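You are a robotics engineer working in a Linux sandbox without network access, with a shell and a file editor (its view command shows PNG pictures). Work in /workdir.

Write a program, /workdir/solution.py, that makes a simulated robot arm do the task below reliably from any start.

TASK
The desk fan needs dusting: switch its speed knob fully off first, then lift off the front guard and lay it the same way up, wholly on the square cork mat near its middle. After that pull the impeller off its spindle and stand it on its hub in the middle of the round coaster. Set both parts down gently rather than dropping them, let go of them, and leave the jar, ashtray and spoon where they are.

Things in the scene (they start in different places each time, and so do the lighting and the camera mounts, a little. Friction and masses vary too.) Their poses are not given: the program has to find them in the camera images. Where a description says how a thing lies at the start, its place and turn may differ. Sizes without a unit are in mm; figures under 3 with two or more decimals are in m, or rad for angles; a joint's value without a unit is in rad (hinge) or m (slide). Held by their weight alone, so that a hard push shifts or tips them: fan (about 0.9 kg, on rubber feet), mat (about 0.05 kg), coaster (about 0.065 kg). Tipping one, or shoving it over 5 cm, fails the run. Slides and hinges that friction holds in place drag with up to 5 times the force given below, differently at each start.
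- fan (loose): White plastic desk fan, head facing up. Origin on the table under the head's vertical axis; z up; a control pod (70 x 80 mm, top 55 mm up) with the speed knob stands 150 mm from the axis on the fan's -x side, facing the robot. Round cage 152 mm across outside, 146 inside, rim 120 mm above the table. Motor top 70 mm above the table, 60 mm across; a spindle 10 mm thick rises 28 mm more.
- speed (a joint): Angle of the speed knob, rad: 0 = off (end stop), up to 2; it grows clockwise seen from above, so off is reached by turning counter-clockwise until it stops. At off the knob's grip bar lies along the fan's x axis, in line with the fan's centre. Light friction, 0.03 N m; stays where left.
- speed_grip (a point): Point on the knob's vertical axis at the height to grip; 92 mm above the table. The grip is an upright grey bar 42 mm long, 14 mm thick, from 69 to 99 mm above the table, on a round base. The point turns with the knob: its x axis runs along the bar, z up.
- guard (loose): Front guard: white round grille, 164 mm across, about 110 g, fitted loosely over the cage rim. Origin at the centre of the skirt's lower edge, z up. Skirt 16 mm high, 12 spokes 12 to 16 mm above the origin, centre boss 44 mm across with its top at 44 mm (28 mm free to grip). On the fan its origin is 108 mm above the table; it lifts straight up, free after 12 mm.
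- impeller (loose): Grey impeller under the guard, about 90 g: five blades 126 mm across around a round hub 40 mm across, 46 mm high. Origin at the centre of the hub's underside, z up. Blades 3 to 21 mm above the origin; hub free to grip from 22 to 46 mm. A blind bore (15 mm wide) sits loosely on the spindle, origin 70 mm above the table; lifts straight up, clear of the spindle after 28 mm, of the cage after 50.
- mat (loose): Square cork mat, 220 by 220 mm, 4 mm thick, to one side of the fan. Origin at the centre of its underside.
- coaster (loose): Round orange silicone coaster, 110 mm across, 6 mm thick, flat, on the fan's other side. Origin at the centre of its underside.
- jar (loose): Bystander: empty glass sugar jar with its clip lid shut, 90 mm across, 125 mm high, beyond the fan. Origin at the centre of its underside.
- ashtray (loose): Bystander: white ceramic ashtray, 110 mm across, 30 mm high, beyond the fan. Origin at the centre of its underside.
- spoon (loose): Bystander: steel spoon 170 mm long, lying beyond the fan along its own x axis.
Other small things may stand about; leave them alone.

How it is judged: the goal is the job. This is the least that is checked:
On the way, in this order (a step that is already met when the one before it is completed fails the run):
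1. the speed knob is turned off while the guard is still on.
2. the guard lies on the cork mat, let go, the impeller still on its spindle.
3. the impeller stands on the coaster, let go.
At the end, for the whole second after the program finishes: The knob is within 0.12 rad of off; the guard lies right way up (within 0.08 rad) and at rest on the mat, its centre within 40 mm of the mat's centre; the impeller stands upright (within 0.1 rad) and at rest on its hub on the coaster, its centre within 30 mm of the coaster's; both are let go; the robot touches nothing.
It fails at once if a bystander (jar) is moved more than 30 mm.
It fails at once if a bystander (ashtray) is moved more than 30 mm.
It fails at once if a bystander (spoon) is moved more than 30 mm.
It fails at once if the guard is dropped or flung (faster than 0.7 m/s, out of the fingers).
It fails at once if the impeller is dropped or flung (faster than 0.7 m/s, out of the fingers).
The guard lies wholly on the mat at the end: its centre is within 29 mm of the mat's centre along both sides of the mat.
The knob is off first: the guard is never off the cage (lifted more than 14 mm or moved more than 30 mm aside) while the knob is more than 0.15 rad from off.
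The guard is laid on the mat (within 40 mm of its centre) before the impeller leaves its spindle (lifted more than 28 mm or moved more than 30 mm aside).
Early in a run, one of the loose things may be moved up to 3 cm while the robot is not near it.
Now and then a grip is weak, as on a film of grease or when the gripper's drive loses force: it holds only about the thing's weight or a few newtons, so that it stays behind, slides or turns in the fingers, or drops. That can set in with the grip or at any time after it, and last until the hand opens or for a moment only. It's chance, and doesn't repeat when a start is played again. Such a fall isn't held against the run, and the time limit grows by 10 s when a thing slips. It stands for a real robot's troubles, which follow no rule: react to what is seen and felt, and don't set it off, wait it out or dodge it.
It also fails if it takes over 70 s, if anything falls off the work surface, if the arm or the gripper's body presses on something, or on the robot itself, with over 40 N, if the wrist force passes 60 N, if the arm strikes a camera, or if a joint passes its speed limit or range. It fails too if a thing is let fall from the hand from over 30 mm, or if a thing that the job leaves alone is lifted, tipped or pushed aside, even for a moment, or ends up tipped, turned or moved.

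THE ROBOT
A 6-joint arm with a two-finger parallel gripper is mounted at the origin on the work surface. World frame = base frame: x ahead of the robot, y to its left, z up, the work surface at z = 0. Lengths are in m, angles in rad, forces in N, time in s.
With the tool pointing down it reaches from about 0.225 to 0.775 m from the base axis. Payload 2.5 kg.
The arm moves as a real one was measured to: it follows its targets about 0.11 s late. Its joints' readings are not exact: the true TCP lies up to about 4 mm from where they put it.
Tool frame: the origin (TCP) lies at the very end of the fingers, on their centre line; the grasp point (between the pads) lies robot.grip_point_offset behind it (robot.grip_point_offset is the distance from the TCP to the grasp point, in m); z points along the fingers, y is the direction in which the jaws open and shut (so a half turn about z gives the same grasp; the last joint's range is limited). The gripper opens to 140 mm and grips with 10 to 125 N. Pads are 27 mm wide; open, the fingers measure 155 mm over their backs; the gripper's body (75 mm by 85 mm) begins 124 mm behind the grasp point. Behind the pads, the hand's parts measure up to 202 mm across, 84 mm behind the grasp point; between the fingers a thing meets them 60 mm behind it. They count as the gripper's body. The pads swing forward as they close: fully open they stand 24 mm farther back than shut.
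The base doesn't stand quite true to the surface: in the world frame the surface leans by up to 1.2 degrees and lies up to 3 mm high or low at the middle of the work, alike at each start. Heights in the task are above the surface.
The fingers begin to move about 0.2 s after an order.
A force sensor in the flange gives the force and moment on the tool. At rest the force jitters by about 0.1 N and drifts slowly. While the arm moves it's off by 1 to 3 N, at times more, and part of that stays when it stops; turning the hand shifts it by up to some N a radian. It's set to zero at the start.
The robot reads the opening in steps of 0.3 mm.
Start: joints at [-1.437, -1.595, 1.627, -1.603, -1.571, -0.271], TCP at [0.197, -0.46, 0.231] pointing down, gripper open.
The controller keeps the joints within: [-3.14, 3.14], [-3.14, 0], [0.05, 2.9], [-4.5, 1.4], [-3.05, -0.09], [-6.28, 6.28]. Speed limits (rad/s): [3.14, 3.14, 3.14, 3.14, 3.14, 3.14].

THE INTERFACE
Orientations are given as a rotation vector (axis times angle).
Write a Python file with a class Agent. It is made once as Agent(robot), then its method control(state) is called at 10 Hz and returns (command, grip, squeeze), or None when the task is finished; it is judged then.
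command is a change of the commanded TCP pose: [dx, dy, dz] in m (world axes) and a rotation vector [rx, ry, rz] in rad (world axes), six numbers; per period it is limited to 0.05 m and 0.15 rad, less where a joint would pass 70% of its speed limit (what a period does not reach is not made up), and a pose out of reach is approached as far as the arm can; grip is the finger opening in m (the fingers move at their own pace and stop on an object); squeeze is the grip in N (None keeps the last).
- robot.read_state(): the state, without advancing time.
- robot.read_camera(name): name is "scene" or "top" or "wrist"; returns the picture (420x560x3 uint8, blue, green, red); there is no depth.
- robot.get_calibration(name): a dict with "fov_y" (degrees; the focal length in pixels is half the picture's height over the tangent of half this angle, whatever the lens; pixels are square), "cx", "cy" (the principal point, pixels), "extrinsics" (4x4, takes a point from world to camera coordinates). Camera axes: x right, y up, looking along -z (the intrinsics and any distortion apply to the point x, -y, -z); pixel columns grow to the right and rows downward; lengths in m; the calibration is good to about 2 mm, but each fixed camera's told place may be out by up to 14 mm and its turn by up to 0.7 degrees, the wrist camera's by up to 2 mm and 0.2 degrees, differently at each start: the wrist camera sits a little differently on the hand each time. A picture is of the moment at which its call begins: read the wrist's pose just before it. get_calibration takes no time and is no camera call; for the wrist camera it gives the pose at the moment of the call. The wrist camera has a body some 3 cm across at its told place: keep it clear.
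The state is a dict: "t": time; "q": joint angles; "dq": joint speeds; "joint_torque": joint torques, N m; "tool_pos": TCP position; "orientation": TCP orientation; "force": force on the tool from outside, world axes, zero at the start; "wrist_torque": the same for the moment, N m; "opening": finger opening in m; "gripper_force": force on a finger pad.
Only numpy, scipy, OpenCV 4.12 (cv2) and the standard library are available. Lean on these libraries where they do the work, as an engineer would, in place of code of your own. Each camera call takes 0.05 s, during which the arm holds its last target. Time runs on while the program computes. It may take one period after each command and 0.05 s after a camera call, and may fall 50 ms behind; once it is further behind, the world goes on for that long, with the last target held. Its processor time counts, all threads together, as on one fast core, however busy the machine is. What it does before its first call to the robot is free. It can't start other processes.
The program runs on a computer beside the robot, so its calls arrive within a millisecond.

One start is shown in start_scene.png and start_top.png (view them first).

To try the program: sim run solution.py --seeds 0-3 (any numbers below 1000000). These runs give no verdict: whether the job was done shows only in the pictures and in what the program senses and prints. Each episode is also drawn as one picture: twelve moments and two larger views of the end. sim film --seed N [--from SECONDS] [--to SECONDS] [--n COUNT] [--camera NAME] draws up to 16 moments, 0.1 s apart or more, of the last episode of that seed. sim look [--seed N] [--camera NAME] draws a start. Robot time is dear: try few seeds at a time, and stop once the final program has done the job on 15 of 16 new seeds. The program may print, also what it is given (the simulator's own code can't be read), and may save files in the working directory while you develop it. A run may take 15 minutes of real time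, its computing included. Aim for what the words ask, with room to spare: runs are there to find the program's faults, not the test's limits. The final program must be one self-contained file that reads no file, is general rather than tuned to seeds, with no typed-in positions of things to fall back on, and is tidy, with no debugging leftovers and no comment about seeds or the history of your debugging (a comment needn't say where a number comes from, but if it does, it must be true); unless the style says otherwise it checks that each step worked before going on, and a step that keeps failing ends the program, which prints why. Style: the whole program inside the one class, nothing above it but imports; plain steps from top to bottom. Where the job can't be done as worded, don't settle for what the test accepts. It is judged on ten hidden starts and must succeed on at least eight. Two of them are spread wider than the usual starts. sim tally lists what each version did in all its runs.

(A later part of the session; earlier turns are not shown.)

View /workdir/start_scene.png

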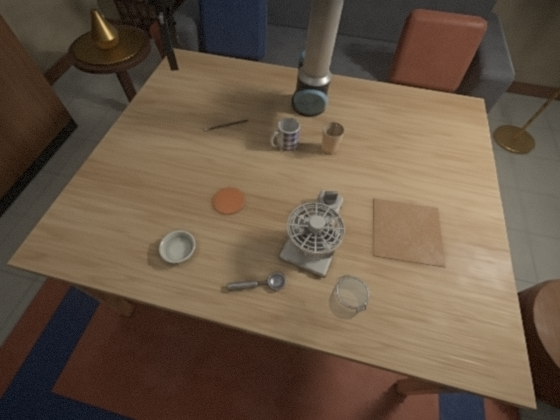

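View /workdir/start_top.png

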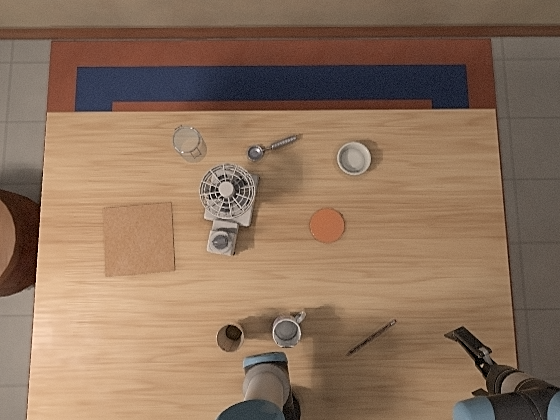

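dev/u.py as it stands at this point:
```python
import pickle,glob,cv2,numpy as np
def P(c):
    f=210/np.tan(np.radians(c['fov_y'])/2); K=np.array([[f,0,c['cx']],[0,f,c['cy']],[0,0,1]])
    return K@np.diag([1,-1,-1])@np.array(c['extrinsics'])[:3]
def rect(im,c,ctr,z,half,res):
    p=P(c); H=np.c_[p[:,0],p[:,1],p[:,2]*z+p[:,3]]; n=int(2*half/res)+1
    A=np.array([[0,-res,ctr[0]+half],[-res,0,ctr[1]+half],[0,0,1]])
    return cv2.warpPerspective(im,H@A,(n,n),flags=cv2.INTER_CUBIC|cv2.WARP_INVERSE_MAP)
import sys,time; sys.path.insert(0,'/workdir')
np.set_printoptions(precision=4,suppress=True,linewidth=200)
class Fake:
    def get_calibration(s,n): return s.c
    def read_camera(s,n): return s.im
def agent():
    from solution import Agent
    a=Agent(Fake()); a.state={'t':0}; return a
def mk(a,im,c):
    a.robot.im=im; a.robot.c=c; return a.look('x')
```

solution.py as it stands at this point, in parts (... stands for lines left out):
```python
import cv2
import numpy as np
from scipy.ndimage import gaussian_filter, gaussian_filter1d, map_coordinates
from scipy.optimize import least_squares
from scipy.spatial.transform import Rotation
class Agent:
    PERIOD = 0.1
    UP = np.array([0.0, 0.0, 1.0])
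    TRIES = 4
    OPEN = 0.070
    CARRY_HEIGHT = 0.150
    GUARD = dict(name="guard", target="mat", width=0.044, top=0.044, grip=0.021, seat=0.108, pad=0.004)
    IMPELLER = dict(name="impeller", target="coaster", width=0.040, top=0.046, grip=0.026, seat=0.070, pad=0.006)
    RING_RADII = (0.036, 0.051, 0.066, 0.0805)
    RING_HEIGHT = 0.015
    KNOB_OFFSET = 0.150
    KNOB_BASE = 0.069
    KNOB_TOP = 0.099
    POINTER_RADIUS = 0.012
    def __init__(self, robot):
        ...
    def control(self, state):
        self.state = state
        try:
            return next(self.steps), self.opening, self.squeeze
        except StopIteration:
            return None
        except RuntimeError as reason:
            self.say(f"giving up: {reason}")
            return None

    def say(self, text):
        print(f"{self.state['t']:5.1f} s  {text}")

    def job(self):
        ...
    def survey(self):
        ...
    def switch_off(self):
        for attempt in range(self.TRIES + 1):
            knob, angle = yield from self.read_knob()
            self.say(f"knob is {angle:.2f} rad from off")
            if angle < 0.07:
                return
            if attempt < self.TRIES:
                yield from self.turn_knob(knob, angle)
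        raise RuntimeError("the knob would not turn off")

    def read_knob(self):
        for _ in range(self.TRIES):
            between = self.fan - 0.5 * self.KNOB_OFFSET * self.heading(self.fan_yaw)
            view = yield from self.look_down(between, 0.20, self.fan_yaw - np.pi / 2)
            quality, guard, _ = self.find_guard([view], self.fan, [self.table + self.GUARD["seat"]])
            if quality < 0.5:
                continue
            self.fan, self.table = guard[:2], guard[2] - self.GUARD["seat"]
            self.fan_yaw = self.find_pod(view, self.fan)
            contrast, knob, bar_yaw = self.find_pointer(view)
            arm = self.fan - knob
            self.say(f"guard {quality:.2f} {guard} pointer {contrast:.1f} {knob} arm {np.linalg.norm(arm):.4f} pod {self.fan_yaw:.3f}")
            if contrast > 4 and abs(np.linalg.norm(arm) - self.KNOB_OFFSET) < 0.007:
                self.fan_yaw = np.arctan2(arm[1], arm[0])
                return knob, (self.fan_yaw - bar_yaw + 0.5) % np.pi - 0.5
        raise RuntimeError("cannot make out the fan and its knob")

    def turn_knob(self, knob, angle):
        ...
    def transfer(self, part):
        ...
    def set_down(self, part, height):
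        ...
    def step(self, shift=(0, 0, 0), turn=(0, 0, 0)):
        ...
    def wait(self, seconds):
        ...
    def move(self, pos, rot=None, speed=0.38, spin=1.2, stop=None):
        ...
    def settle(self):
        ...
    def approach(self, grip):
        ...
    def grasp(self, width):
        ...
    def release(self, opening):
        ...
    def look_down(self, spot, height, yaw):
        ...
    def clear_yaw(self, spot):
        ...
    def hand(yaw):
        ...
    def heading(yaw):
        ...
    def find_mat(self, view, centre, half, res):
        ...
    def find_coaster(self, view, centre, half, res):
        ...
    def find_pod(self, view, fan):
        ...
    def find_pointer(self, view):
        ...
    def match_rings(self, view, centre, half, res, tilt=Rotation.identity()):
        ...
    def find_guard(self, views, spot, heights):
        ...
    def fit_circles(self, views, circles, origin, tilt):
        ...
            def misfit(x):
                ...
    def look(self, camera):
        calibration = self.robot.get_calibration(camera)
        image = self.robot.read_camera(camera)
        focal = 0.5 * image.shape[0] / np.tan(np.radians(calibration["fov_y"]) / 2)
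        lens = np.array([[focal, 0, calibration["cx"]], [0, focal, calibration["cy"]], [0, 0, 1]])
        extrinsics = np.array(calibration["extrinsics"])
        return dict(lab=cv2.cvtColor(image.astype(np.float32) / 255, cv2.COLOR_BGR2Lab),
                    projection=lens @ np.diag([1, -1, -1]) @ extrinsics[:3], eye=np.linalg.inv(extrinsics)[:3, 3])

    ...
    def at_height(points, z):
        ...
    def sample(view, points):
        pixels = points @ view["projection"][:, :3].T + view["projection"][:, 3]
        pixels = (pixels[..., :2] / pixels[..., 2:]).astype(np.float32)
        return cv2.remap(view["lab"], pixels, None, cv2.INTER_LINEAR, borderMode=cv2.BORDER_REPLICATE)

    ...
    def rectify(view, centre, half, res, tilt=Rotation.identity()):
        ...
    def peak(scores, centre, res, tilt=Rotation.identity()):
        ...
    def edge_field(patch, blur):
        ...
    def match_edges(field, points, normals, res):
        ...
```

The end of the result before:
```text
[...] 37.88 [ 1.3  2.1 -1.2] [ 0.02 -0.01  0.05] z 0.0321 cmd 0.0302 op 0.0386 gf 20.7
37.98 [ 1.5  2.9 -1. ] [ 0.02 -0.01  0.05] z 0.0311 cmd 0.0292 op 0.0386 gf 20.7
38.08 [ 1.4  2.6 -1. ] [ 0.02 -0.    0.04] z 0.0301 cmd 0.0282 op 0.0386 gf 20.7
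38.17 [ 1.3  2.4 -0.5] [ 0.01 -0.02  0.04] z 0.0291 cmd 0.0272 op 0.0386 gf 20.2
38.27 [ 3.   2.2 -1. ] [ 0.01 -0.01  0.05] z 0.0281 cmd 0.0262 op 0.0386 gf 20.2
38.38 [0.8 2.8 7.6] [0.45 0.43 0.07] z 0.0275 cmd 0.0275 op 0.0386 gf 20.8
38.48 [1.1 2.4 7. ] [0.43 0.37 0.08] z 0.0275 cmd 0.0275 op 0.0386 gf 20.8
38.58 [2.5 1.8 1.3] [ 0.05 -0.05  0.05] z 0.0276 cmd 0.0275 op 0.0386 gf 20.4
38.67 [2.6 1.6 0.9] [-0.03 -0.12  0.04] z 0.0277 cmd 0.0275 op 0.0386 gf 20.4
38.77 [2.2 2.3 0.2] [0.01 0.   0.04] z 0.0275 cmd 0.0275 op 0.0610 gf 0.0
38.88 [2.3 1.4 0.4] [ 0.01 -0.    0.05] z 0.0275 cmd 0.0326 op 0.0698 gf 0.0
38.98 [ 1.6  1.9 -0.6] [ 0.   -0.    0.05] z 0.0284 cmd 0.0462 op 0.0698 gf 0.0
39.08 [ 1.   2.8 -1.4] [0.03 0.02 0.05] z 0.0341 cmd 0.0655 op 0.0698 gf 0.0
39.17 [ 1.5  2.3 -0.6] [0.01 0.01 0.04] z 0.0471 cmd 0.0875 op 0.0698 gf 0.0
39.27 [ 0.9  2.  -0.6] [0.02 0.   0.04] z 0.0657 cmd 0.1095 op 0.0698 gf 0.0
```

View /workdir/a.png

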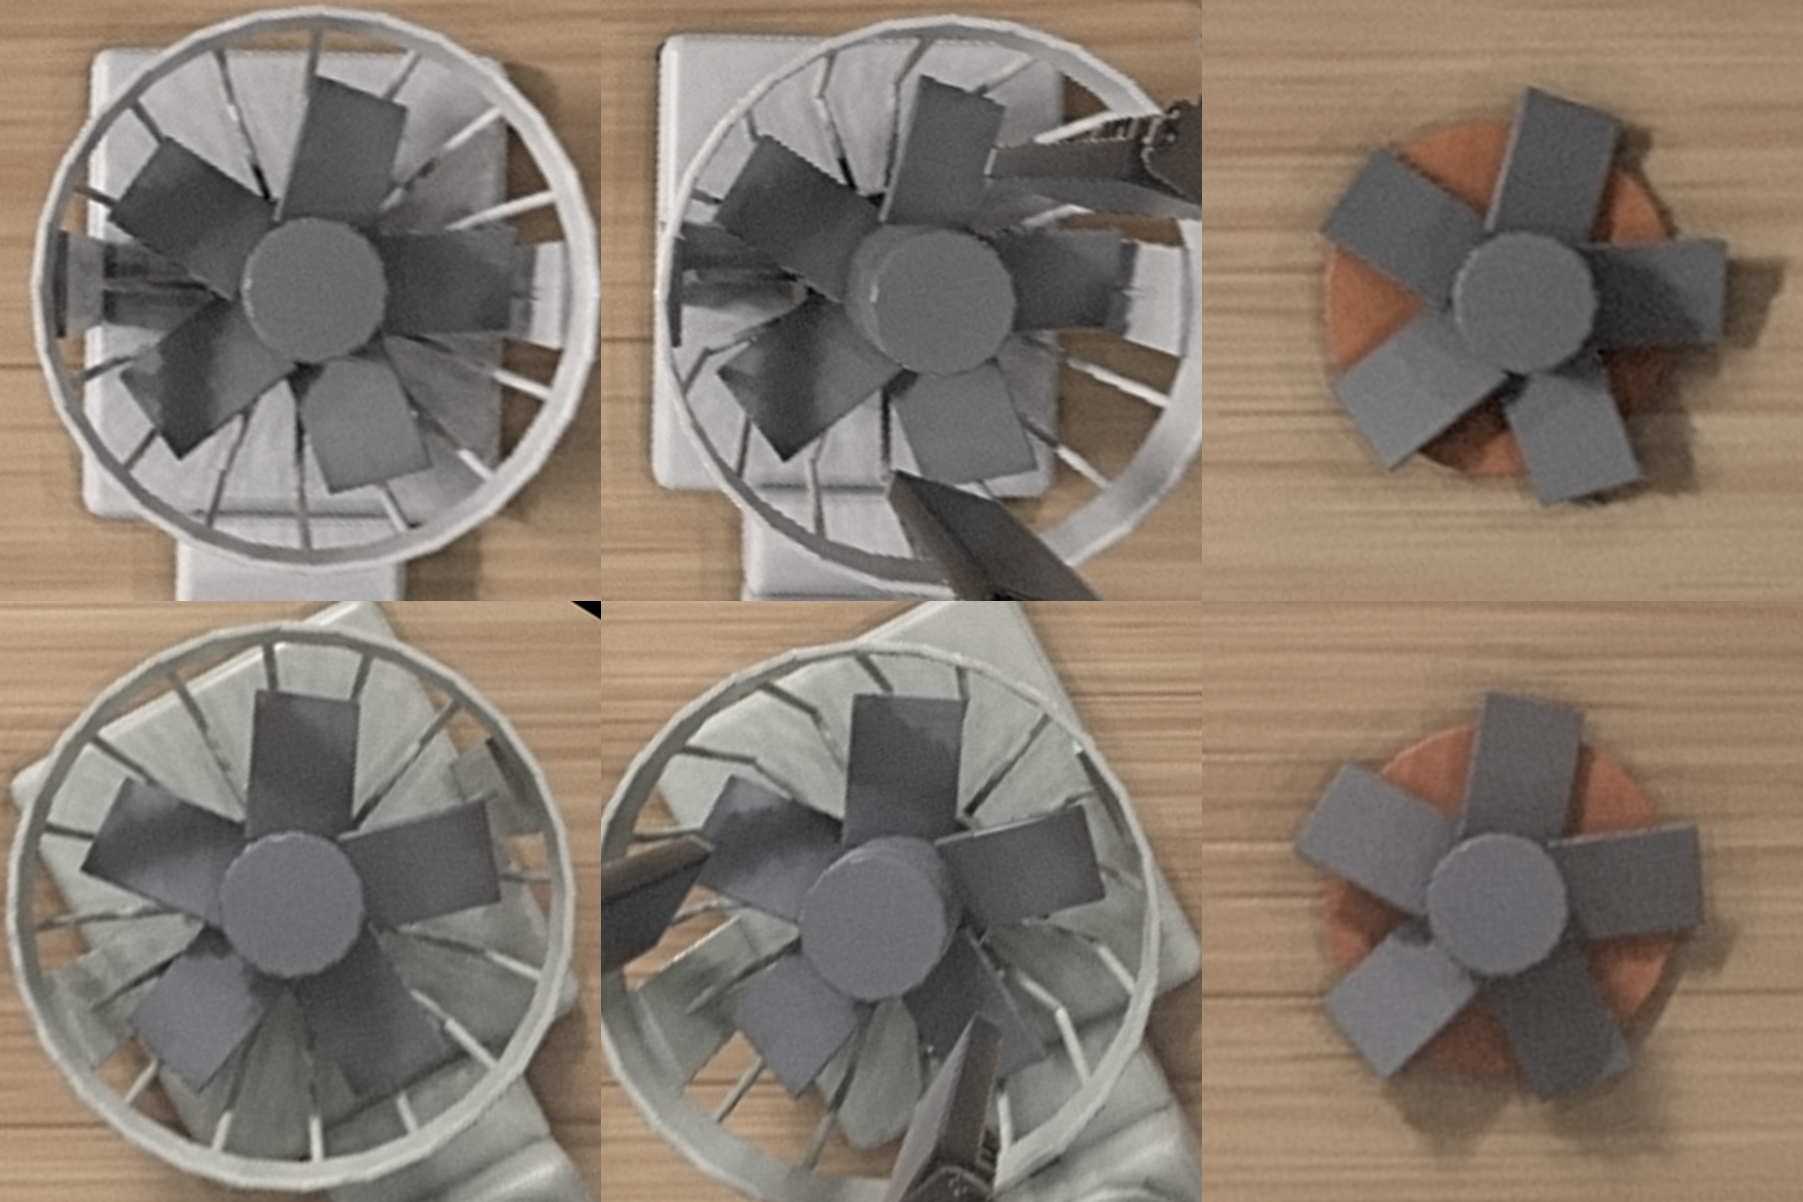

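```bash
cd /workdir; cat > solution.py <<'E'
import cv2
import numpy as np
from scipy.ndimage import gaussian_filter, gaussian_filter1d, map_coordinates
from scipy.optimize import least_squares
from scipy.spatial.transform import Rotation


class Agent:
    """Switches the fan off, lays its guard on the mat and stands its impeller on the coaster.

    The top camera gives the rough layout; the wrist camera measures each thing just before it is
    handled and checks the result. Steps are generators that yield one motion command per period.
    Lengths are in m, angles in rad; a yaw is the direction of the tool's x axis, square to the jaws.
    """

    PERIOD = 0.1
    UP = np.array([0.0, 0.0, 1.0])
    TRIES = 4
    SQUEEZE = 18.0
    OPEN = 0.070
    LOOK_HEIGHT = 0.210
    CARRY_HEIGHT = 0.155     # of a carried part's underside: clears the cage and the jar
    LOOK_REACH = 0.730
    CENTRED = 0.014          # a part farther than this from its pad's middle is put down again

    # width: of the boss or hub; grip: fingertips above the part's origin; waist: height of its grille
    # or blades; seat: origin above the table when on the fan; pad: thickness of the mat or coaster
    GUARD = dict(name="guard", target="mat", width=0.044, grip=0.021, waist=0.015, seat=0.108, pad=0.004)
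    IMPELLER = dict(name="impeller", target="coaster", width=0.040, grip=0.026, waist=0.012, seat=0.070, pad=0.006)
    RING_RADII = (0.036, 0.051, 0.066, 0.0805)
    KNOB_OFFSET = 0.150
    KNOB_BASE = 0.069
    KNOB_TOP = 0.099
    POINTER_RADIUS = 0.012   # from the knob's axis to the middle of the white mark on its bar

    def __init__(self, robot):
        cv2.setNumThreads(1)
        self.robot = robot
        self.opening = self.OPEN
        self.table = 0.0
        self.outlines = {"guard": self.guard_outline(), "impeller": self.impeller_outline()}
        self.steps = self.job()

    def control(self, state):
        self.state = state
        try:
            return next(self.steps), self.opening, self.SQUEEZE
        except StopIteration:
            return None
        except RuntimeError as reason:
            self.say(f"giving up: {reason}")
            return None

    def say(self, text):
        print(f"{self.state['t']:5.1f} s  {text}")

    # ---------------------------------------------------------------- the job

    def job(self):
        self.adopt_measured_pose()
        self.survey()
        yield from self.switch_off()
        yield from self.transfer(self.GUARD)
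        yield from self.transfer(self.IMPELLER)
        self.say("job done")

    def survey(self):
        """Rough places of the fan, mat and coaster, searched for all over the arm's side of the table."""
        self.overview = view = self.look("top")
        middle, half = np.array([0.45, 0.0, 0.0]), (0.40, 0.66)
        grille = middle + (self.GUARD["seat"] + self.GUARD["waist"]) * self.UP
        self.fan = self.match_rings(view, grille, half, Rotation.identity())[1][:2]
        self.fan_yaw = self.find_pod(view)
        self.pads = {part["target"]: self.find_pad(part, view, middle, half, 0.003)[1]
                     for part in (self.GUARD, self.IMPELLER)}

    def switch_off(self):
        for attempt in range(self.TRIES + 1):
            knob, angle = yield from self.read_knob()
            self.say(f"knob is {angle:.2f} rad from off")
            if angle < 0.07:
                return
            if attempt < self.TRIES:
                yield from self.turn_knob(knob, angle)
        raise RuntimeError("the knob would not turn off")

    def read_knob(self):
        """The knob's axis and its angle from off, from one picture of the guard and the knob."""
        for attempt in range(self.TRIES):
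            between = self.fan - (0.075 + 0.015 * attempt) * self.heading(self.fan_yaw)
            view = yield from self.look_down(between, self.fan_yaw - np.pi / 2, self.LOOK_HEIGHT)
            found = self.find_part(self.GUARD, view, self.fan, [self.table + self.GUARD["seat"]], [Rotation.identity()])
            if found is None:
                continue
            self.fan, self.table = found[0][:2], found[0][2] - self.GUARD["seat"]
            self.fan_yaw = self.find_pod(view)
            contrast, knob, bar_yaw = self.find_pointer(view)
            arm = self.fan - knob
            if contrast > 4 and abs(np.linalg.norm(arm) - self.KNOB_OFFSET) < 0.007:
                self.fan_yaw = np.arctan2(arm[1], arm[0])
                return knob, (self.fan_yaw - bar_yaw + 0.5) % np.pi - 0.5
        raise RuntimeError("cannot make out the fan and its knob")

    def turn_knob(self, knob, angle):
        """Grips the bar and turns it counter-clockwise, slowly at the last, until the end stop is felt."""
        grip = np.append(knob, self.table + self.KNOB_TOP - 0.020)
        above = grip + 0.075 * self.UP
        self.opening = 0.040
        yield from self.travel(above, self.hand(self.fan_yaw - angle))
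        unloaded = self.state["wrist_torque"][2]

        def at_stop():
            return unloaded - self.state["wrist_torque"][2] > 0.22

        if (yield from self.approach(grip, 0.10)) and (yield from self.grasp(0.014)):
            yield from self.move(self.pos, self.hand(self.fan_yaw - 0.07), spin=0.9, stop=at_stop)
            for _ in range(20):
                if at_stop():
                    yield from self.step(turn=-0.02 * self.UP)
                    break
                yield from self.step(turn=0.012 * self.UP)
        yield from self.release(0.040)
        yield from self.move(above)
        self.opening = self.OPEN

    def transfer(self, part):
        """Takes the part from wherever it lies to the middle of its pad, until it is seen to rest there."""
        name, target = part["name"], part["target"]
        pad_yaw = self.clear_yaw(self.pads[target])
        yield from self.locate_pad(part, pad_yaw)
        spot = self.fan
        for attempt in range(self.TRIES + 1):
            view, origin, axis = yield from self.locate_part(part, spot, pad_yaw)
            if self.rests_on_pad(part, view, origin, axis):
                return
            if attempt == self.TRIES:
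                break
            if axis[2] < np.cos(0.9):
                raise RuntimeError(f"the {name} lies too far over to be picked up")
            on_fan = origin[2] > self.table + part["seat"] - 0.02
            yaw = pad_yaw if on_fan else self.clear_yaw(origin[:2])
            placed = ((yield from self.pick(part, origin, axis, yaw, 0.10 if attempt == 0 else 0.05))
                      and (yield from self.carry(part, pad_yaw))
                      and (yield from self.set_down(part)))
            if not placed:
                self.say(f"the {name} slipped or stuck: looking for it again")
            spot = self.pos[:2]
            yield from self.release(self.OPEN)
            yield from self.withdraw()
        raise RuntimeError(f"the {name} would not stay on the {target}")

    def locate_pad(self, part, yaw):
        target = part["target"]
        for height in (0.22, 0.28):
            view = yield from self.look_down(self.pads[target], yaw, height)
            score, spot = self.find_pad(part, view, np.append(self.pads[target], self.table), (0.19, 0.19), 0.002)
            if score > 0.33:
                self.pads[target] = spot
                return
        raise RuntimeError(f"cannot see the {target}")

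    def locate_part(self, part, spot, yaw):
        """The picture, origin and axis of a part near the spot, seen from straight above it."""
        level = [Rotation.identity()]
        leaning = [Rotation.from_rotvec(lean * np.append(self.heading(way), 0))
                   for lean, count in ((0.35, 6), (0.7, 10)) for way in np.arange(count) * 2 * np.pi / count]
        elsewhere = [spot + 0.16 * self.heading(np.arctan2(spot[1], spot[0]) + way)
                     for way in (np.pi, 0, np.pi / 2, -np.pi / 2)]
        for _ in range(len(elsewhere) + 3):
            view = yield from self.look_down(spot, yaw, self.LOOK_HEIGHT)
            found = (self.find_part(part, view, spot, self.table + np.arange(0.0, 0.13, 0.012), level, 0.68)
                     or self.find_part(part, view, spot, self.table + np.arange(-0.03, 0.18, 0.025), level + leaning))
            if found and np.linalg.norm(found[0][:2] - spot) < 0.06:
                return view, *found
            if found:
                spot = found[0][:2]
            elif elsewhere:
                spot = elsewhere.pop(0)
            else:
                break
        raise RuntimeError(f"cannot find the {part['name']} right way up")

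    def rests_on_pad(self, part, view, origin, axis):
        target = part["target"]
        if np.linalg.norm(origin[:2] - self.pads[target]) > 0.10:
            return False
        score, spot = self.find_pad(part, view, np.append(self.pads[target], self.table), (0.19, 0.19), 0.002)
        if score > 0.2 and np.linalg.norm(spot - self.pads[target]) < 0.06:
            self.pads[target] = spot
        miss, lean = np.linalg.norm(origin[:2] - self.pads[target]), np.arccos(min(axis[2], 1.0))
        self.say(f"{part['name']} is {1000 * miss:.0f} mm from the middle of the {target}, leaning {lean:.2f} rad")
        return miss < self.CENTRED and lean < 0.12 and origin[2] < self.table + 0.03

    def pick(self, part, origin, axis, yaw, speed):
        """Grips the boss or hub along the part's axis and lifts it straight up."""
        if axis[2] > np.cos(0.08):
            axis = self.UP
        rot = Rotation.align_vectors(axis, self.UP)[0] * self.hand(yaw)
        grip = origin + part["grip"] * axis
        above = grip + 0.045 * axis
        if np.linalg.norm(above[:2] - self.fan) > 0.03:
            yield from self.move(np.append(above[:2], self.pos[2]), rot)
        yield from self.travel(above, rot)
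        if not ((yield from self.approach(grip, speed)) and (yield from self.grasp(part["width"]))):
            return False
        height = self.table + self.CARRY_HEIGHT + part["grip"] + 0.08 * np.linalg.norm(axis[:2])
        rest = self.state["force"]
        return (yield from self.move(np.append(self.pos[:2], height), speed=0.14,
                                     stop=lambda: self.lost(part) or np.linalg.norm(self.state["force"] - rest) > 14))

    def carry(self, part, yaw):
        over_pad = np.append(self.pads[part["target"]], self.pos[2])
        return (yield from self.travel(over_pad, self.hand(yaw), speed=0.32, stop=lambda: self.lost(part)))

    def set_down(self, part):
        """Lowers the part until it is felt to touch; slowly early on, as it may have slid down in the fingers."""
        height = self.table + part["pad"] + part["grip"]
        rest = self.state["force"][2]
        if not (yield from self.move(np.append(self.pos[:2], height + 0.026), speed=0.25,
                                     stop=lambda: self.lost(part) or self.state["force"][2] - rest > 8)):
            return False
        yield from self.wait(0.3)
        rest = self.state["force"][2]
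        while self.pos[2] > height - 0.015 and not self.lost(part):
            yield from self.step(-(0.0013 if self.pos[2] > height + 0.004 else 0.0006) * self.UP)
            if self.state["force"][2] - rest > 3.0:
                yield from self.step((self.state["tool_pos"][2] - self.pos[2]) * self.UP)
                return True
        return False

    # ---------------------------------------------------------------- hand and arm

    def step(self, shift=(0, 0, 0), turn=(0, 0, 0)):
        """One period's command; self.pos and self.rot keep track of the commanded pose."""
        self.pos = self.pos + shift
        self.rot = Rotation.from_rotvec(turn) * self.rot
        yield np.concatenate([shift, turn]).astype(float)

    def wait(self, seconds):
        for _ in range(round(seconds / self.PERIOD)):
            yield from self.step()

    def adopt_measured_pose(self):
        self.pos = np.array(self.state["tool_pos"])
        self.rot = Rotation.from_rotvec(self.state["orientation"])

    def move(self, pos, rot=None, speed=0.38, spin=1.2, stop=None):
        """A straight, smooth move with the given peak speeds; False if stop() cut it short."""
        shift = pos - self.pos
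        turn = np.zeros(3) if rot is None else (rot * self.rot.inv()).as_rotvec()
        length = np.linalg.norm(shift)
        seconds = max(1.5 * length / speed, 1.5 * np.linalg.norm(turn) / spin, np.sqrt(5 * length), 0.2)
        phase = np.linspace(0, 1, int(np.ceil(seconds / self.PERIOD)) + 1)
        for share in np.diff(phase ** 2 * (3 - 2 * phase)):
            yield from self.step(share * shift, share * turn)
            if stop and stop():
                return False
        return True

    def travel(self, pos, rot, **limits):
        """Moves through free space, comes to rest, and makes up what the joint speed limits held back."""
        for _ in range(2):
            if not (yield from self.move(pos, rot, **limits)):
                return False
            for _ in range(10):
                yield from self.step()
                if np.abs(self.state["dq"]).max() < 0.01:
                    break
            self.adopt_measured_pose()
            if np.linalg.norm(pos - self.pos) < 0.002 and (rot * self.rot.inv()).magnitude() < 0.01:
                break
        return True

    def approach(self, grip, speed):
        """Slides the open fingers down beside a thing; backs off and returns False if they meet it."""
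        start, rest = self.pos, self.state["force"]

        def blocked():
            return np.linalg.norm(self.state["force"] - rest) > 8

        if (yield from self.move(grip, speed=speed, stop=blocked)):
            yield from self.wait(0.2)
            if not blocked():
                return True
        yield from self.step(self.state["tool_pos"] - self.pos + 0.003 * self.UP)
        yield from self.move(start)
        return False

    def grasp(self, width):
        """Shuts the fingers; True if they stop firmly on something of the given width."""
        self.opening = 0.0
        yield from self.wait(0.3)
        for _ in range(10):
            before = self.state["opening"]
            yield from self.step()
            if abs(self.state["opening"] - before) < 0.0005:
                break
        return abs(self.state["opening"] - width) < 0.006 and self.state["gripper_force"] > 0.4 * self.SQUEEZE

    def lost(self, part):
        return self.state["opening"] < part["width"] - 0.008

    def release(self, opening):
        self.opening = opening
        for _ in range(15):
            yield from self.step()
            if self.state["opening"] > opening - 0.006:
                break

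    def withdraw(self):
        """Backs the open hand off along its fingers, then up until it is above everything."""
        if self.rot.apply(self.UP)[2] > -0.99:
            yield from self.move(self.pos - 0.04 * self.rot.apply(self.UP))
        if self.pos[2] < self.table + 0.17:
            yield from self.move(np.append(self.pos[:2], self.table + 0.175))

    def look_down(self, spot, yaw, height):
        """A wrist picture from above the spot, framed between the fingertips and the picture's top."""
        eye = np.linalg.inv(self.robot.get_calibration("wrist")["extrinsics"])[:3, 3]
        now = self.robot.read_state()
        mount = Rotation.from_rotvec(now["orientation"]).inv().apply(eye - now["tool_pos"])
        over = spot + 0.010 * self.heading(yaw) - self.hand(yaw).apply(mount)[:2]
        radius = np.linalg.norm(over)
        over *= np.clip(radius, 0.25, self.LOOK_REACH) / radius
        yield from self.travel(np.append(over, height), self.hand(yaw))
        return self.look("wrist")

    def clear_yaw(self, spot):
        """The hand's yaw at a spot that keeps the wide finger links away from whatever stands near it."""
        res = 0.003
        patch = self.rectify(self.overview, np.append(spot, 0.11), (0.15, 0.15), res)
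        clutter = np.clip(np.linalg.norm(patch - cv2.medianBlur(patch, 5), axis=2) - 5, 0, 5)
        x, y = (np.indices(clutter.shape)[::-1] - len(clutter) // 2) * res
        clutter *= np.hypot(x, y) > 0.075
        offsets = np.radians(np.arange(-90, 91, 15))
        yaws = np.arctan2(spot[1], spot[0]) + offsets
        swept = [(abs(x * np.cos(yaw) + y * np.sin(yaw)) < 0.05) & (np.hypot(x, y) < 0.125) for yaw in yaws]
        return yaws[np.argmin([clutter[band].mean() for band in swept] + 0.04 * abs(offsets))]

    @staticmethod
    def hand(yaw):
        return Rotation.from_euler("xz", [np.pi, yaw])

    # ---------------------------------------------------------------- finding the pads and the knob

    def find_pad(self, part, view, centre, half, res):
        """Score and middle of the part's pad: a square outline for the mat, a round red one for the coaster."""
        centre = centre + part["pad"] * self.UP
        patch = self.rectify(view, centre, half, res)
        field = self.edge_field(patch, 0.003 / res)
        if part is self.GUARD:
            along = np.linspace(-0.105, 0.105, 140)[:, None]
            scores = []
            for yaw in np.radians(np.arange(0, 90, 2)):
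                sides = self.heading(yaw + np.arange(4) * np.pi / 2)
                points = np.vstack([0.110 * side + along * [-side[1], side[0]] for side in sides])
                scores.append(self.match_edges(field, points, np.repeat(sides, len(along), 0), res))
            scores = np.max(scores, 0)
        else:
            rim = self.circle(240)
            red = np.float32(patch[..., 1] > np.median(patch[..., 1]) + 6)
            red_share = cv2.blur(red, (int(0.1 / res),) * 2)
            scores = self.match_edges(field, 0.055 * rim, rim, res) * np.clip(red_share / 0.2, 0, 1)
        score, spot = self.peak(scores, centre, res)
        return score, spot[:2]

    def find_pod(self, view):
        """The fan's yaw, from where the knob's dark disc in its pale collar lies around the fan's axis."""
        yaws = np.arctan2(self.fan[1], self.fan[0]) + np.radians(np.arange(-100, 100, 0.5))
        knobs = self.fan - self.KNOB_OFFSET * self.heading(yaws)
        disc, collar = (self.sample(view, self.at_height(knobs[:, None] + radius * self.circle(24),
                                                         self.table + self.KNOB_BASE)) for radius in (0.017, 0.027))
        contrast = np.clip(collar[..., 0] - disc[..., 0], -15, 15).mean(1)
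        colour = np.linalg.norm(collar[..., 1:], axis=2).mean(1)
        return yaws[np.argmax(gaussian_filter1d(contrast - 0.5 * colour, 2))]

    def find_pointer(self, view):
        """Contrast of the white mark on the knob's bar, and the knob's axis and the bar's yaw that it gives."""
        res = 0.0005
        knob = self.fan - self.KNOB_OFFSET * self.heading(self.fan_yaw)
        light = self.rectify(view, np.append(knob, self.table + self.KNOB_TOP), (0.035, 0.035), res)[..., 0]
        centre = len(light) // 2

        # Try a short bright line at every knob angle and every small shift of the axis.
        yaws = self.fan_yaw - np.arange(-0.3, 2.3, 0.05)
        ahead, aside = self.heading(yaws)[:, None], self.heading(yaws + np.pi / 2)[:, None]
        shifts = np.stack(np.meshgrid(*[np.linspace(-0.006, 0.006, 17)] * 2), -1).reshape(-1, 1, 1, 2)
        lines = shifts + (np.linspace(-0.006, 0.006, 9)[:, None] - self.POINTER_RADIUS) * ahead
        on, left, right = (map_coordinates(light, np.moveaxis(lines + side * aside, -1, 0)[::-1] / res + centre, order=1)
                           for side in (0, 0.0035, -0.0035))
        lead = on - np.maximum(left, right)
        scores = lead.mean(2) - 0.5 * lead.std(2)
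        shift, turn = np.unravel_index(scores.argmax(), scores.shape)

        # Refine the best one from the moments of its bright pixels.
        pixels = (np.indices(light.shape)[::-1].reshape(2, -1).T - centre) * res
        offset = pixels - lines[shift, turn].mean(0)
        near = (abs(offset @ ahead[turn, 0]) < 0.010) & (abs(offset @ aside[turn, 0]) < 0.003)
        weights = near * np.clip(light.ravel() - (on - 0.55 * lead)[shift, turn].mean(), 0, None) + 1e-12
        bar = np.linalg.eigh(np.cov(pixels.T, aweights=weights))[1][:, 1]
        bar *= np.sign(bar @ ahead[turn, 0])
        mark = knob + np.average(pixels, axis=0, weights=weights)
        return scores[shift, turn], mark + self.POINTER_RADIUS * bar, np.arctan2(bar[1], bar[0])

    # ---------------------------------------------------------------- finding the guard and the impeller

    def guard_outline(self):
        """Points, directions across the outline, and which points lie on bright wires rather than edges."""
        out = self.at_height(self.circle(60), 0.0)
        circles = [radius * out + self.GUARD["waist"] * self.UP for radius in self.RING_RADII]
        circles.append(0.022 * out + 0.044 * self.UP)
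        return np.vstack(circles), np.tile(out, (5, 1)), np.arange(5 * len(out)) < 4 * len(out)

    def impeller_outline(self):
        """The same for the five pitched blades' sides and tips, followed by the top of the hub."""
        chord = np.array([0.0, 0.0152, 0.0078])
        radial = np.array([1.0, 0.0, 0.0])
        across = chord / np.linalg.norm(chord)
        blade = [(r * radial + side * chord, side * across) for side in (-1, 1) for r in np.linspace(0.026, 0.058, 14)]
        blade += [(0.061 * radial + side * chord, radial) for side in np.linspace(-0.8, 0.8, 12)]
        turns = Rotation.from_euler("z", np.arange(5) * 72, degrees=True)
        points, normals = (np.vstack([turn.apply(column) for turn in turns]) for column in zip(*blade))
        out = self.at_height(self.circle(60), 0.0)
        points = np.vstack([points + self.IMPELLER["waist"] * self.UP, 0.020 * out + 0.046 * self.UP])
        return points, np.vstack([normals, out]), np.zeros(len(points), bool)

    def find_part(self, part, view, spot, heights, tilts, least=0.55):
        """Origin and axis of the part, or None: matched in planes of these heights and tilts, then fitted."""
        match = self.match_rings if part is self.GUARD else self.match_blades
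        hits = [match(view, np.append(spot, z + part["waist"]), (0.16, 0.16), tilt) for z in heights for tilt in tilts]
        hits = sorted((hit for hit in hits if -0.03 < hit[1][2] - self.table < 0.17), key=lambda hit: -hit[0])
        fits = [self.fit_outline(part, view, waist - part["waist"] * rot.apply(self.UP), rot)
                for _, waist, rot in hits[:2 if len(tilts) == 1 else 10]]
        quality, origin, rot = max(fits, key=lambda fit: fit[0], default=(0, None, None))
        self.last = quality, origin, rot
        return (origin, rot.apply(self.UP)) if quality > least else None

    def match_rings(self, view, centre, half, tilt):
        """Score, middle and turn of the best match of the guard's bright rings in a plane."""
        res = 0.002
        light = self.rectify(view, centre, half, res, tilt)[..., 0]
        ridges = np.tanh((light - cv2.GaussianBlur(light, (0, 0), 0.005 / res)) / 8)
        radius = np.hypot(*np.mgrid[-45:46, -45:46]) * res
        rings = sum(np.exp(-0.5 * ((radius - ring) / 0.0018) ** 2) for ring in self.RING_RADII)
        rings -= gaussian_filter(rings, 0.005 / res)
        scores = cv2.filter2D(ridges, -1, rings / abs(rings).sum(), borderType=cv2.BORDER_CONSTANT)
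        return *self.peak(scores, centre, res, tilt), tilt

    def match_blades(self, view, centre, half, tilt):
        """Score, middle and turn of the best match of the impeller's blades in a plane."""
        res = 0.003
        field = self.edge_field(self.rectify(view, centre, half, res, tilt), 0.8)
        points, normals, _ = self.outlines["impeller"]
        blades = points[:, 2] < self.IMPELLER["grip"]
        normals = normals[blades, :2] / np.linalg.norm(normals[blades, :2], axis=1, keepdims=True)
        hits = []
        for spin in Rotation.from_euler("z", np.arange(0, 72, 8), degrees=True):
            turn = spin.as_matrix()[:2, :2].T
            scores = self.match_edges(field, points[blades, :2] @ turn, normals @ turn, res)
            hits.append((*self.peak(scores, centre, res, tilt), tilt * spin))
        return max(hits, key=lambda hit: hit[0])

    def fit_outline(self, part, view, origin, rot):
        """Draws the part's outline onto the nearest wires and edges; gives the share that fits, and the pose."""
        points, normals, on_wire = self.outlines[part["name"]]
        tangents = np.cross(self.UP, normals)
        tangents /= np.linalg.norm(tangents, axis=1, keepdims=True)
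        step, margin = 0.00025, 12
        for reach in (24, 18, 14, 10, 8):
            offsets = step * np.arange(-reach - margin, reach + margin + 1)
            world, across = origin + rot.apply(points), rot.apply(normals)
            profiles = self.sample(view, world[:, None] + offsets[:, None] * across[:, None])
            wire = -4 * gaussian_filter1d(profiles[..., 0], 4, order=2)
            edge = np.linalg.norm(gaussian_filter1d(profiles, 3, axis=1, order=1), axis=2)
            response = np.where(on_wire[:, None], wire, edge)[:, margin:-margin]
            seen = world + offsets[margin + response.argmax(1), None] * across
            weights = np.clip(response.max(1) / 0.5, 0, 1)
            sight = np.cross(seen - view["eye"], rot.apply(tangents))
            sight /= np.linalg.norm(sight, axis=1, keepdims=True)

            def misses(change):
                moved = origin + change[:3] + (Rotation.from_rotvec(change[3:]) * rot).apply(points)
                return 1000 * ((moved - seen) * sight).sum(1)

            change = least_squares(lambda change: np.append(weights * misses(change), 3 * change[3:]), np.zeros(6),
                                   loss="cauchy", f_scale=reach / 20, x_scale=[0.001] * 3 + [0.02] * 3, max_nfev=8).x
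            quality = np.mean(weights * (abs(misses(change)) < 0.9))
            origin, rot = origin + change[:3], Rotation.from_rotvec(change[3:]) * rot
        return quality, origin, rot

    # ---------------------------------------------------------------- pictures and geometry

    def look(self, camera):
        """A picture in Lab colours with its projection matrix and the camera's place."""
        calibration = self.robot.get_calibration(camera)
        image = self.robot.read_camera(camera)
        focal = 0.5 * image.shape[0] / np.tan(np.radians(calibration["fov_y"]) / 2)
        lens = np.array([[focal, 0, calibration["cx"]], [0, focal, calibration["cy"]], [0, 0, 1]])
        extrinsics = np.array(calibration["extrinsics"])
        return dict(lab=cv2.cvtColor(image.astype(np.float32) / 255, cv2.COLOR_BGR2Lab),
                    projection=lens @ np.diag([1, -1, -1]) @ extrinsics[:3], eye=np.linalg.inv(extrinsics)[:3, 3])

    @staticmethod
    def sample(view, points):
        """The picture's colours at a grid of world points."""
        pixels = points @ view["projection"][:, :3].T + view["projection"][:, 3]
        pixels = (pixels[..., :2] / pixels[..., 2:]).astype(np.float32)
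        return cv2.remap(view["lab"], pixels, None, cv2.INTER_LINEAR, borderMode=cv2.BORDER_REPLICATE)

    @staticmethod
    def rectify(view, centre, half, res, tilt=Rotation.identity()):
        """The picture redrawn to scale on a plane through the centre: columns along x, rows along y."""
        columns, rows = (int(side / res) for side in half)
        right, down = res * tilt.as_matrix().T[:2]
        plane = np.vstack([np.column_stack([right, down, centre - columns * right - rows * down]), [0, 0, 1]])
        return cv2.warpPerspective(view["lab"], view["projection"] @ plane, (2 * columns + 1, 2 * rows + 1),
                                   flags=cv2.INTER_LINEAR | cv2.WARP_INVERSE_MAP, borderMode=cv2.BORDER_REPLICATE)

    @staticmethod
    def peak(scores, centre, res, tilt=Rotation.identity()):
        """The highest score on a rectified plane, and its world point."""
        _, best, _, (column, row) = cv2.minMaxLoc(scores)
        return best, centre + tilt.apply([(column - scores.shape[1] // 2) * res, (row - scores.shape[0] // 2) * res, 0])

    @staticmethod
    def edge_field(patch, blur):
        """Edge directions as doubled-angle vectors, near unit length whatever the contrast or its sign."""
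        smooth = cv2.GaussianBlur(patch * np.float32([1, 2, 2]), (0, 0), 0.7 * blur)
        gx, gy = (cv2.Sobel(smooth, -1, *order, scale=blur / 8) for order in ((1, 0), (0, 1)))
        tensor = np.dstack([(gx * gx - gy * gy).sum(2), (2 * gx * gy).sum(2), (gx * gx + gy * gy).sum(2)])
        tensor = cv2.GaussianBlur(tensor, (0, 0), blur)
        return tensor[..., :2] / (tensor[..., 2:] + 2.0)

    @staticmethod
    def match_edges(field, points, normals, res):
        """How well an outline agrees with the edge field at every place, from -1 to 1."""
        size = int(abs(points).max() / res) + 2
        template = np.zeros((2 * size + 1, 2 * size + 1, 2), np.float32)
        columns, rows = np.round(points / res).astype(int).T + size
        nx, ny = normals.T
        np.add.at(template, (rows, columns), np.column_stack([nx * nx - ny * ny, 2 * nx * ny]) / len(points))
        return cv2.matchTemplate(cv2.copyMakeBorder(field, *[size] * 4, cv2.BORDER_CONSTANT), template, cv2.TM_CCORR)

    @staticmethod
    def heading(yaw):
        return np.stack([np.cos(yaw), np.sin(yaw)], -1)

    @classmethod
    def circle(cls, count):
        return cls.heading(np.linspace(0, 2 * np.pi, count, endpoint=False))

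    @staticmethod
    def at_height(points, z):
        return np.concatenate([points, np.full(points.shape[:-1] + (1,), z)], -1)
E
cat > dev/t5.py <<'E'
from u import *
from scipy.spatial.transform import Rotation as R
a=agent(); a.table=-.004
lev=[R.identity()]; lean=[R.from_rotvec(l*np.append(a.heading(w),0)) for l,c in ((.35,6),(.7,10)) for w in np.arange(c)*2*np.pi/c]
for f,fan,co,mat in zip(sorted(glob.glob('dev/log/*')),[(.5767,.0852),(.6268,-.0042)],[(.429,.4155),(.57,-.3735)],[(.6225,-.1845),(.471,.2355)]):
    sh,log=pickle.load(open(f,'rb')); V=[mk(a,*s[1:3]) for s in sh]
    for part,i,sp in [(a.GUARD,1,fan),(a.GUARD,4,fan),(a.GUARD,7,mat),(a.GUARD,9,fan),(a.GUARD,12,co),(a.IMPELLER,9,fan),(a.IMPELLER,10,fan),(a.IMPELLER,12,co),(a.IMPELLER,7,mat),(a.IMPELLER,4,fan),(a.IMPELLER,8,co)]:
        for H,T in ((np.arange(0,.13,.012),lev),(np.arange(-.03,.18,.025),lev+lean)):
            t=time.time(); a.find_part(part,V[i],np.array(sp),H+a.table,T); q,o,r=a.last; print(part['name'],i,'%.2f'%q,o,r.apply([0,0,1]),'%.2f'%(time.time()-t),end=' | ')
        print()
    for part,i,sp in [(a.GUARD,3,mat),(a.GUARD,7,mat),(a.IMPELLER,8,co),(a.IMPELLER,12,co),(a.GUARD,8,co),(a.GUARD,4,fan)]:
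        print(a.find_pad(part,V[i],np.append(sp,a.table),(.19,.19),.002),sp)
E
python3 dev/t5.py; sed -i 's/0.0152, 0.0078/0.0152, -0.0078/' solution.py; python3 dev/t5.py | grep -E "impeller (9|10|12)"
```

```text
guard 1 0.92 [0.5779 0.0879 0.1028] [-0.0293 -0.015   0.9995] 0.08 | guard 1 0.68 [0.5758 0.0877 0.1081] [ 0.062  -0.0075  0.9981] 0.61 | 
guard 4 0.91 [0.5767 0.0851 0.1037] [-0.0021 -0.0028  1.    ] 0.07 | guard 4 0.43 [0.5955 0.0626 0.1021] [ 0.3781 -0.5946  0.7096] 0.64 | 
guard 7 0.97 [ 0.6221 -0.1854 -0.0025] [-0.0035 -0.0095  0.9999] 0.07 | guard 7 0.97 [ 0.6221 -0.1854 -0.0024] [-0.004  -0.0095  0.9999] 0.62 | 
guard 9 0.34 [0.5796 0.082  0.0764] [-0.0597  0.0738  0.9955] 0.08 | guard 9 0.42 [0.5804 0.0859 0.1358] [-0.0411  0.2019  0.9785] 0.63 | 
guard 12 0.24 [0.3856 0.3255 0.1948] [0.085  0.1088 0.9904] 0.08 | guard 12 0.25 [0.3812 0.3277 0.1958] [0.417  0.2526 0.8731] 0.64 | 
impeller 9 0.74 [0.5802 0.0831 0.0699] [-0.0223  0.0054  0.9997] 0.23 | impeller 9 0.74 [0.5801 0.0831 0.0699] [-0.0214  0.0046  0.9998] 2.87 | 
impeller 10 0.66 [0.5807 0.083  0.0686] [-0.0033  0.048   0.9988] 0.23 | impeller 10 0.67 [0.5807 0.0828 0.0686] [0.0113 0.0597 0.9981] 2.81 | 
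impeller 12 0.77 [0.4291 0.4106 0.0061] [-0.0203  0.0054  0.9998] 0.22 | impeller 12 0.79 [0.4291 0.4106 0.0061] [-0.0207  0.0055  0.9998] 2.77 | 
impeller 7 0.40 [ 0.5954 -0.1536  0.115 ] [-0.0755  0.0716  0.9946] 0.23 | impeller 7 0.56 [ 0.6324 -0.1864  0.06  ] [ 0.6737 -0.2481  0.6961] 2.76 | 
impeller 4 0.38 [0.4885 0.0636 0.0742] [ 0.1226 -0.0963  0.9878] 0.22 | impeller 4 0.47 [0.573  0.0789 0.0843] [0.3154 0.6131 0.7244] 2.71 | 
impeller 8 0.30 [0.4831 0.4334 0.0272] [ 0.0487 -0.0489  0.9976] 0.22 | impeller 8 0.41 [0.3448 0.317  0.1785] [-0.3795  0.1157  0.9179] 2.74 | 
(0.6957817077636719, array([ 0.6225, -0.1845])) (0.6225, -0.1845)
(0.6886292695999146, array([ 0.6225, -0.1845])) (0.6225, -0.1845)
(0.9571752548217773, array([0.429 , 0.4155])) (0.429, 0.4155)
(0.12501011788845062, array([0.447 , 0.4195])) (0.429, 0.4155)
(0.25530168414115906, array([0.489 , 0.3335])) (0.429, 0.4155)
(0.4298706352710724, array([0.5727, 0.0872])) (0.5767, 0.0852)
guard 1 0.88 [ 0.6282 -0.0016  0.1049] [ 0.0059 -0.0075  1.    ] 0.07 | guard 1 0.60 [ 0.6265 -0.0014  0.0965] [0.0932 0.0061 0.9956] 0.59 | 
guard 4 0.89 [ 0.6268 -0.0041  0.104 ] [-0.0093 -0.0052  0.9999] 0.07 | guard 4 0.43 [0.626  0.0276 0.0791] [0.0241 0.7084 0.7054] 0.61 | 
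guard 7 0.92 [ 0.4702  0.2358 -0.0006] [ 0.0064 -0.0128  0.9999] 0.07 | guard 7 0.94 [ 0.4702  0.2358 -0.0007] [ 0.0055 -0.0098  0.9999] 0.59 | 
guard 9 0.36 [ 0.6294 -0.0028  0.1369] [0.1007 0.1155 0.9882] 0.07 | guard 9 0.39 [ 0.6294 -0.0033  0.1357] [ 0.0782 -0.1674  0.9828] 0.61 | 
guard 12 0.33 [ 0.6718 -0.2657  0.1759] [-0.095  -0.2017  0.9748] 0.08 | guard 12 0.33 [ 0.6718 -0.2657  0.1759] [-0.095  -0.2017  0.9748] 0.60 | 
impeller 9 0.75 [ 0.6271 -0.0022  0.0706] [0.0053 0.0166 0.9998] 0.22 | impeller 9 0.75 [ 0.6272 -0.0022  0.0706] [0.0057 0.0174 0.9998] 2.81 | 
impeller 10 0.64 [ 0.627  -0.0025  0.0701] [ 0.0635 -0.0318  0.9975] 0.23 | impeller 10 0.65 [ 0.627  -0.0025  0.07  ] [ 0.0608 -0.0325  0.9976] 2.82 | 
impeller 12 0.73 [ 0.5701 -0.3724  0.0046] [0.0036 0.0059 1.    ] 0.23 | impeller 12 0.73 [ 0.5702 -0.3725  0.0043] [-0.0012  0.0044  1.    ] 2.79 | 
impeller 7 0.43 [0.4868 0.2338 0.009 ] [-0.0785  0.1279  0.9887] 0.24 | impeller 7 0.53 [0.481  0.2351 0.1051] [-0.6886  0.0935  0.7191] 2.81 | 
impeller 4 0.40 [ 0.5552 -0.1     0.0676] [-0.1406  0.1931  0.9711] 0.23 | impeller 4 0.48 [ 0.6326 -0.0022  0.0726] [0.629  0.1768 0.7571] 2.75 | 
impeller 8 0.33 [ 0.6775 -0.273   0.1265] [-0.0407  0.1472  0.9883] 0.22 | impeller 8 0.40 [ 0.6782 -0.2648  0.1117] [ 0.2686 -0.5795  0.7695] 2.72 | 
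(0.6291791200637817, array([0.471 , 0.2355])) (0.471, 0.2355)
(0.6416612863540649, array([0.471 , 0.2355])) (0.471, 0.2355)
(0.9517180919647217, array([ 0.57  , -0.3735])) (0.57, -0.3735)
(0.09030003845691681, array([ 0.598 , -0.3635])) (0.57, -0.3735)
(0.20644879341125488, array([ 0.58  , -0.3115])) (0.57, -0.3735)
(0.48243021965026855, array([ 0.6208, -0.0102])) (0.6268, -0.0042)
impeller 9 0.56 [0.5793 0.0823 0.0732] [0.0154 0.0527 0.9985] 0.23 | impeller 9 0.58 [0.5794 0.0824 0.0751] [-0.0055  0.0524  0.9986] 2.81 | 
impeller 10 0.48 [0.5798 0.0825 0.0778] [0.1025 0.1607 0.9817] 0.23 | impeller 10 0.52 [0.5794 0.0826 0.0764] [0.1076 0.1596 0.9813] 2.82 | 
impeller 12 0.68 [0.4287 0.4106 0.0097] [0.0151 0.0308 0.9994] 0.23 | impeller 12 0.67 [0.4288 0.4105 0.0091] [0.0165 0.0323 0.9993] 2.78 | 
impeller 9 0.60 [ 0.6267 -0.0016  0.0732] [ 0.0487 -0.0408  0.998 ] 0.22 | impeller 9 0.63 [ 0.6268 -0.0015  0.0736] [ 0.0417 -0.0493  0.9979] 2.66 | 
impeller 10 0.48 [ 0.627  -0.0015  0.0804] [ 0.1478 -0.1186  0.9819] 0.23 | impeller 10 0.49 [ 0.6263 -0.0014  0.0761] [ 0.132  -0.1038  0.9858] 2.69 | 
impeller 12 0.72 [ 0.5706 -0.3723  0.0067] [-0.0147 -0.0174  0.9997] 0.22 | impeller 12 0.73 [ 0.5706 -0.3722  0.0071] [-0.0133 -0.0234  0.9996] 2.68 |
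```

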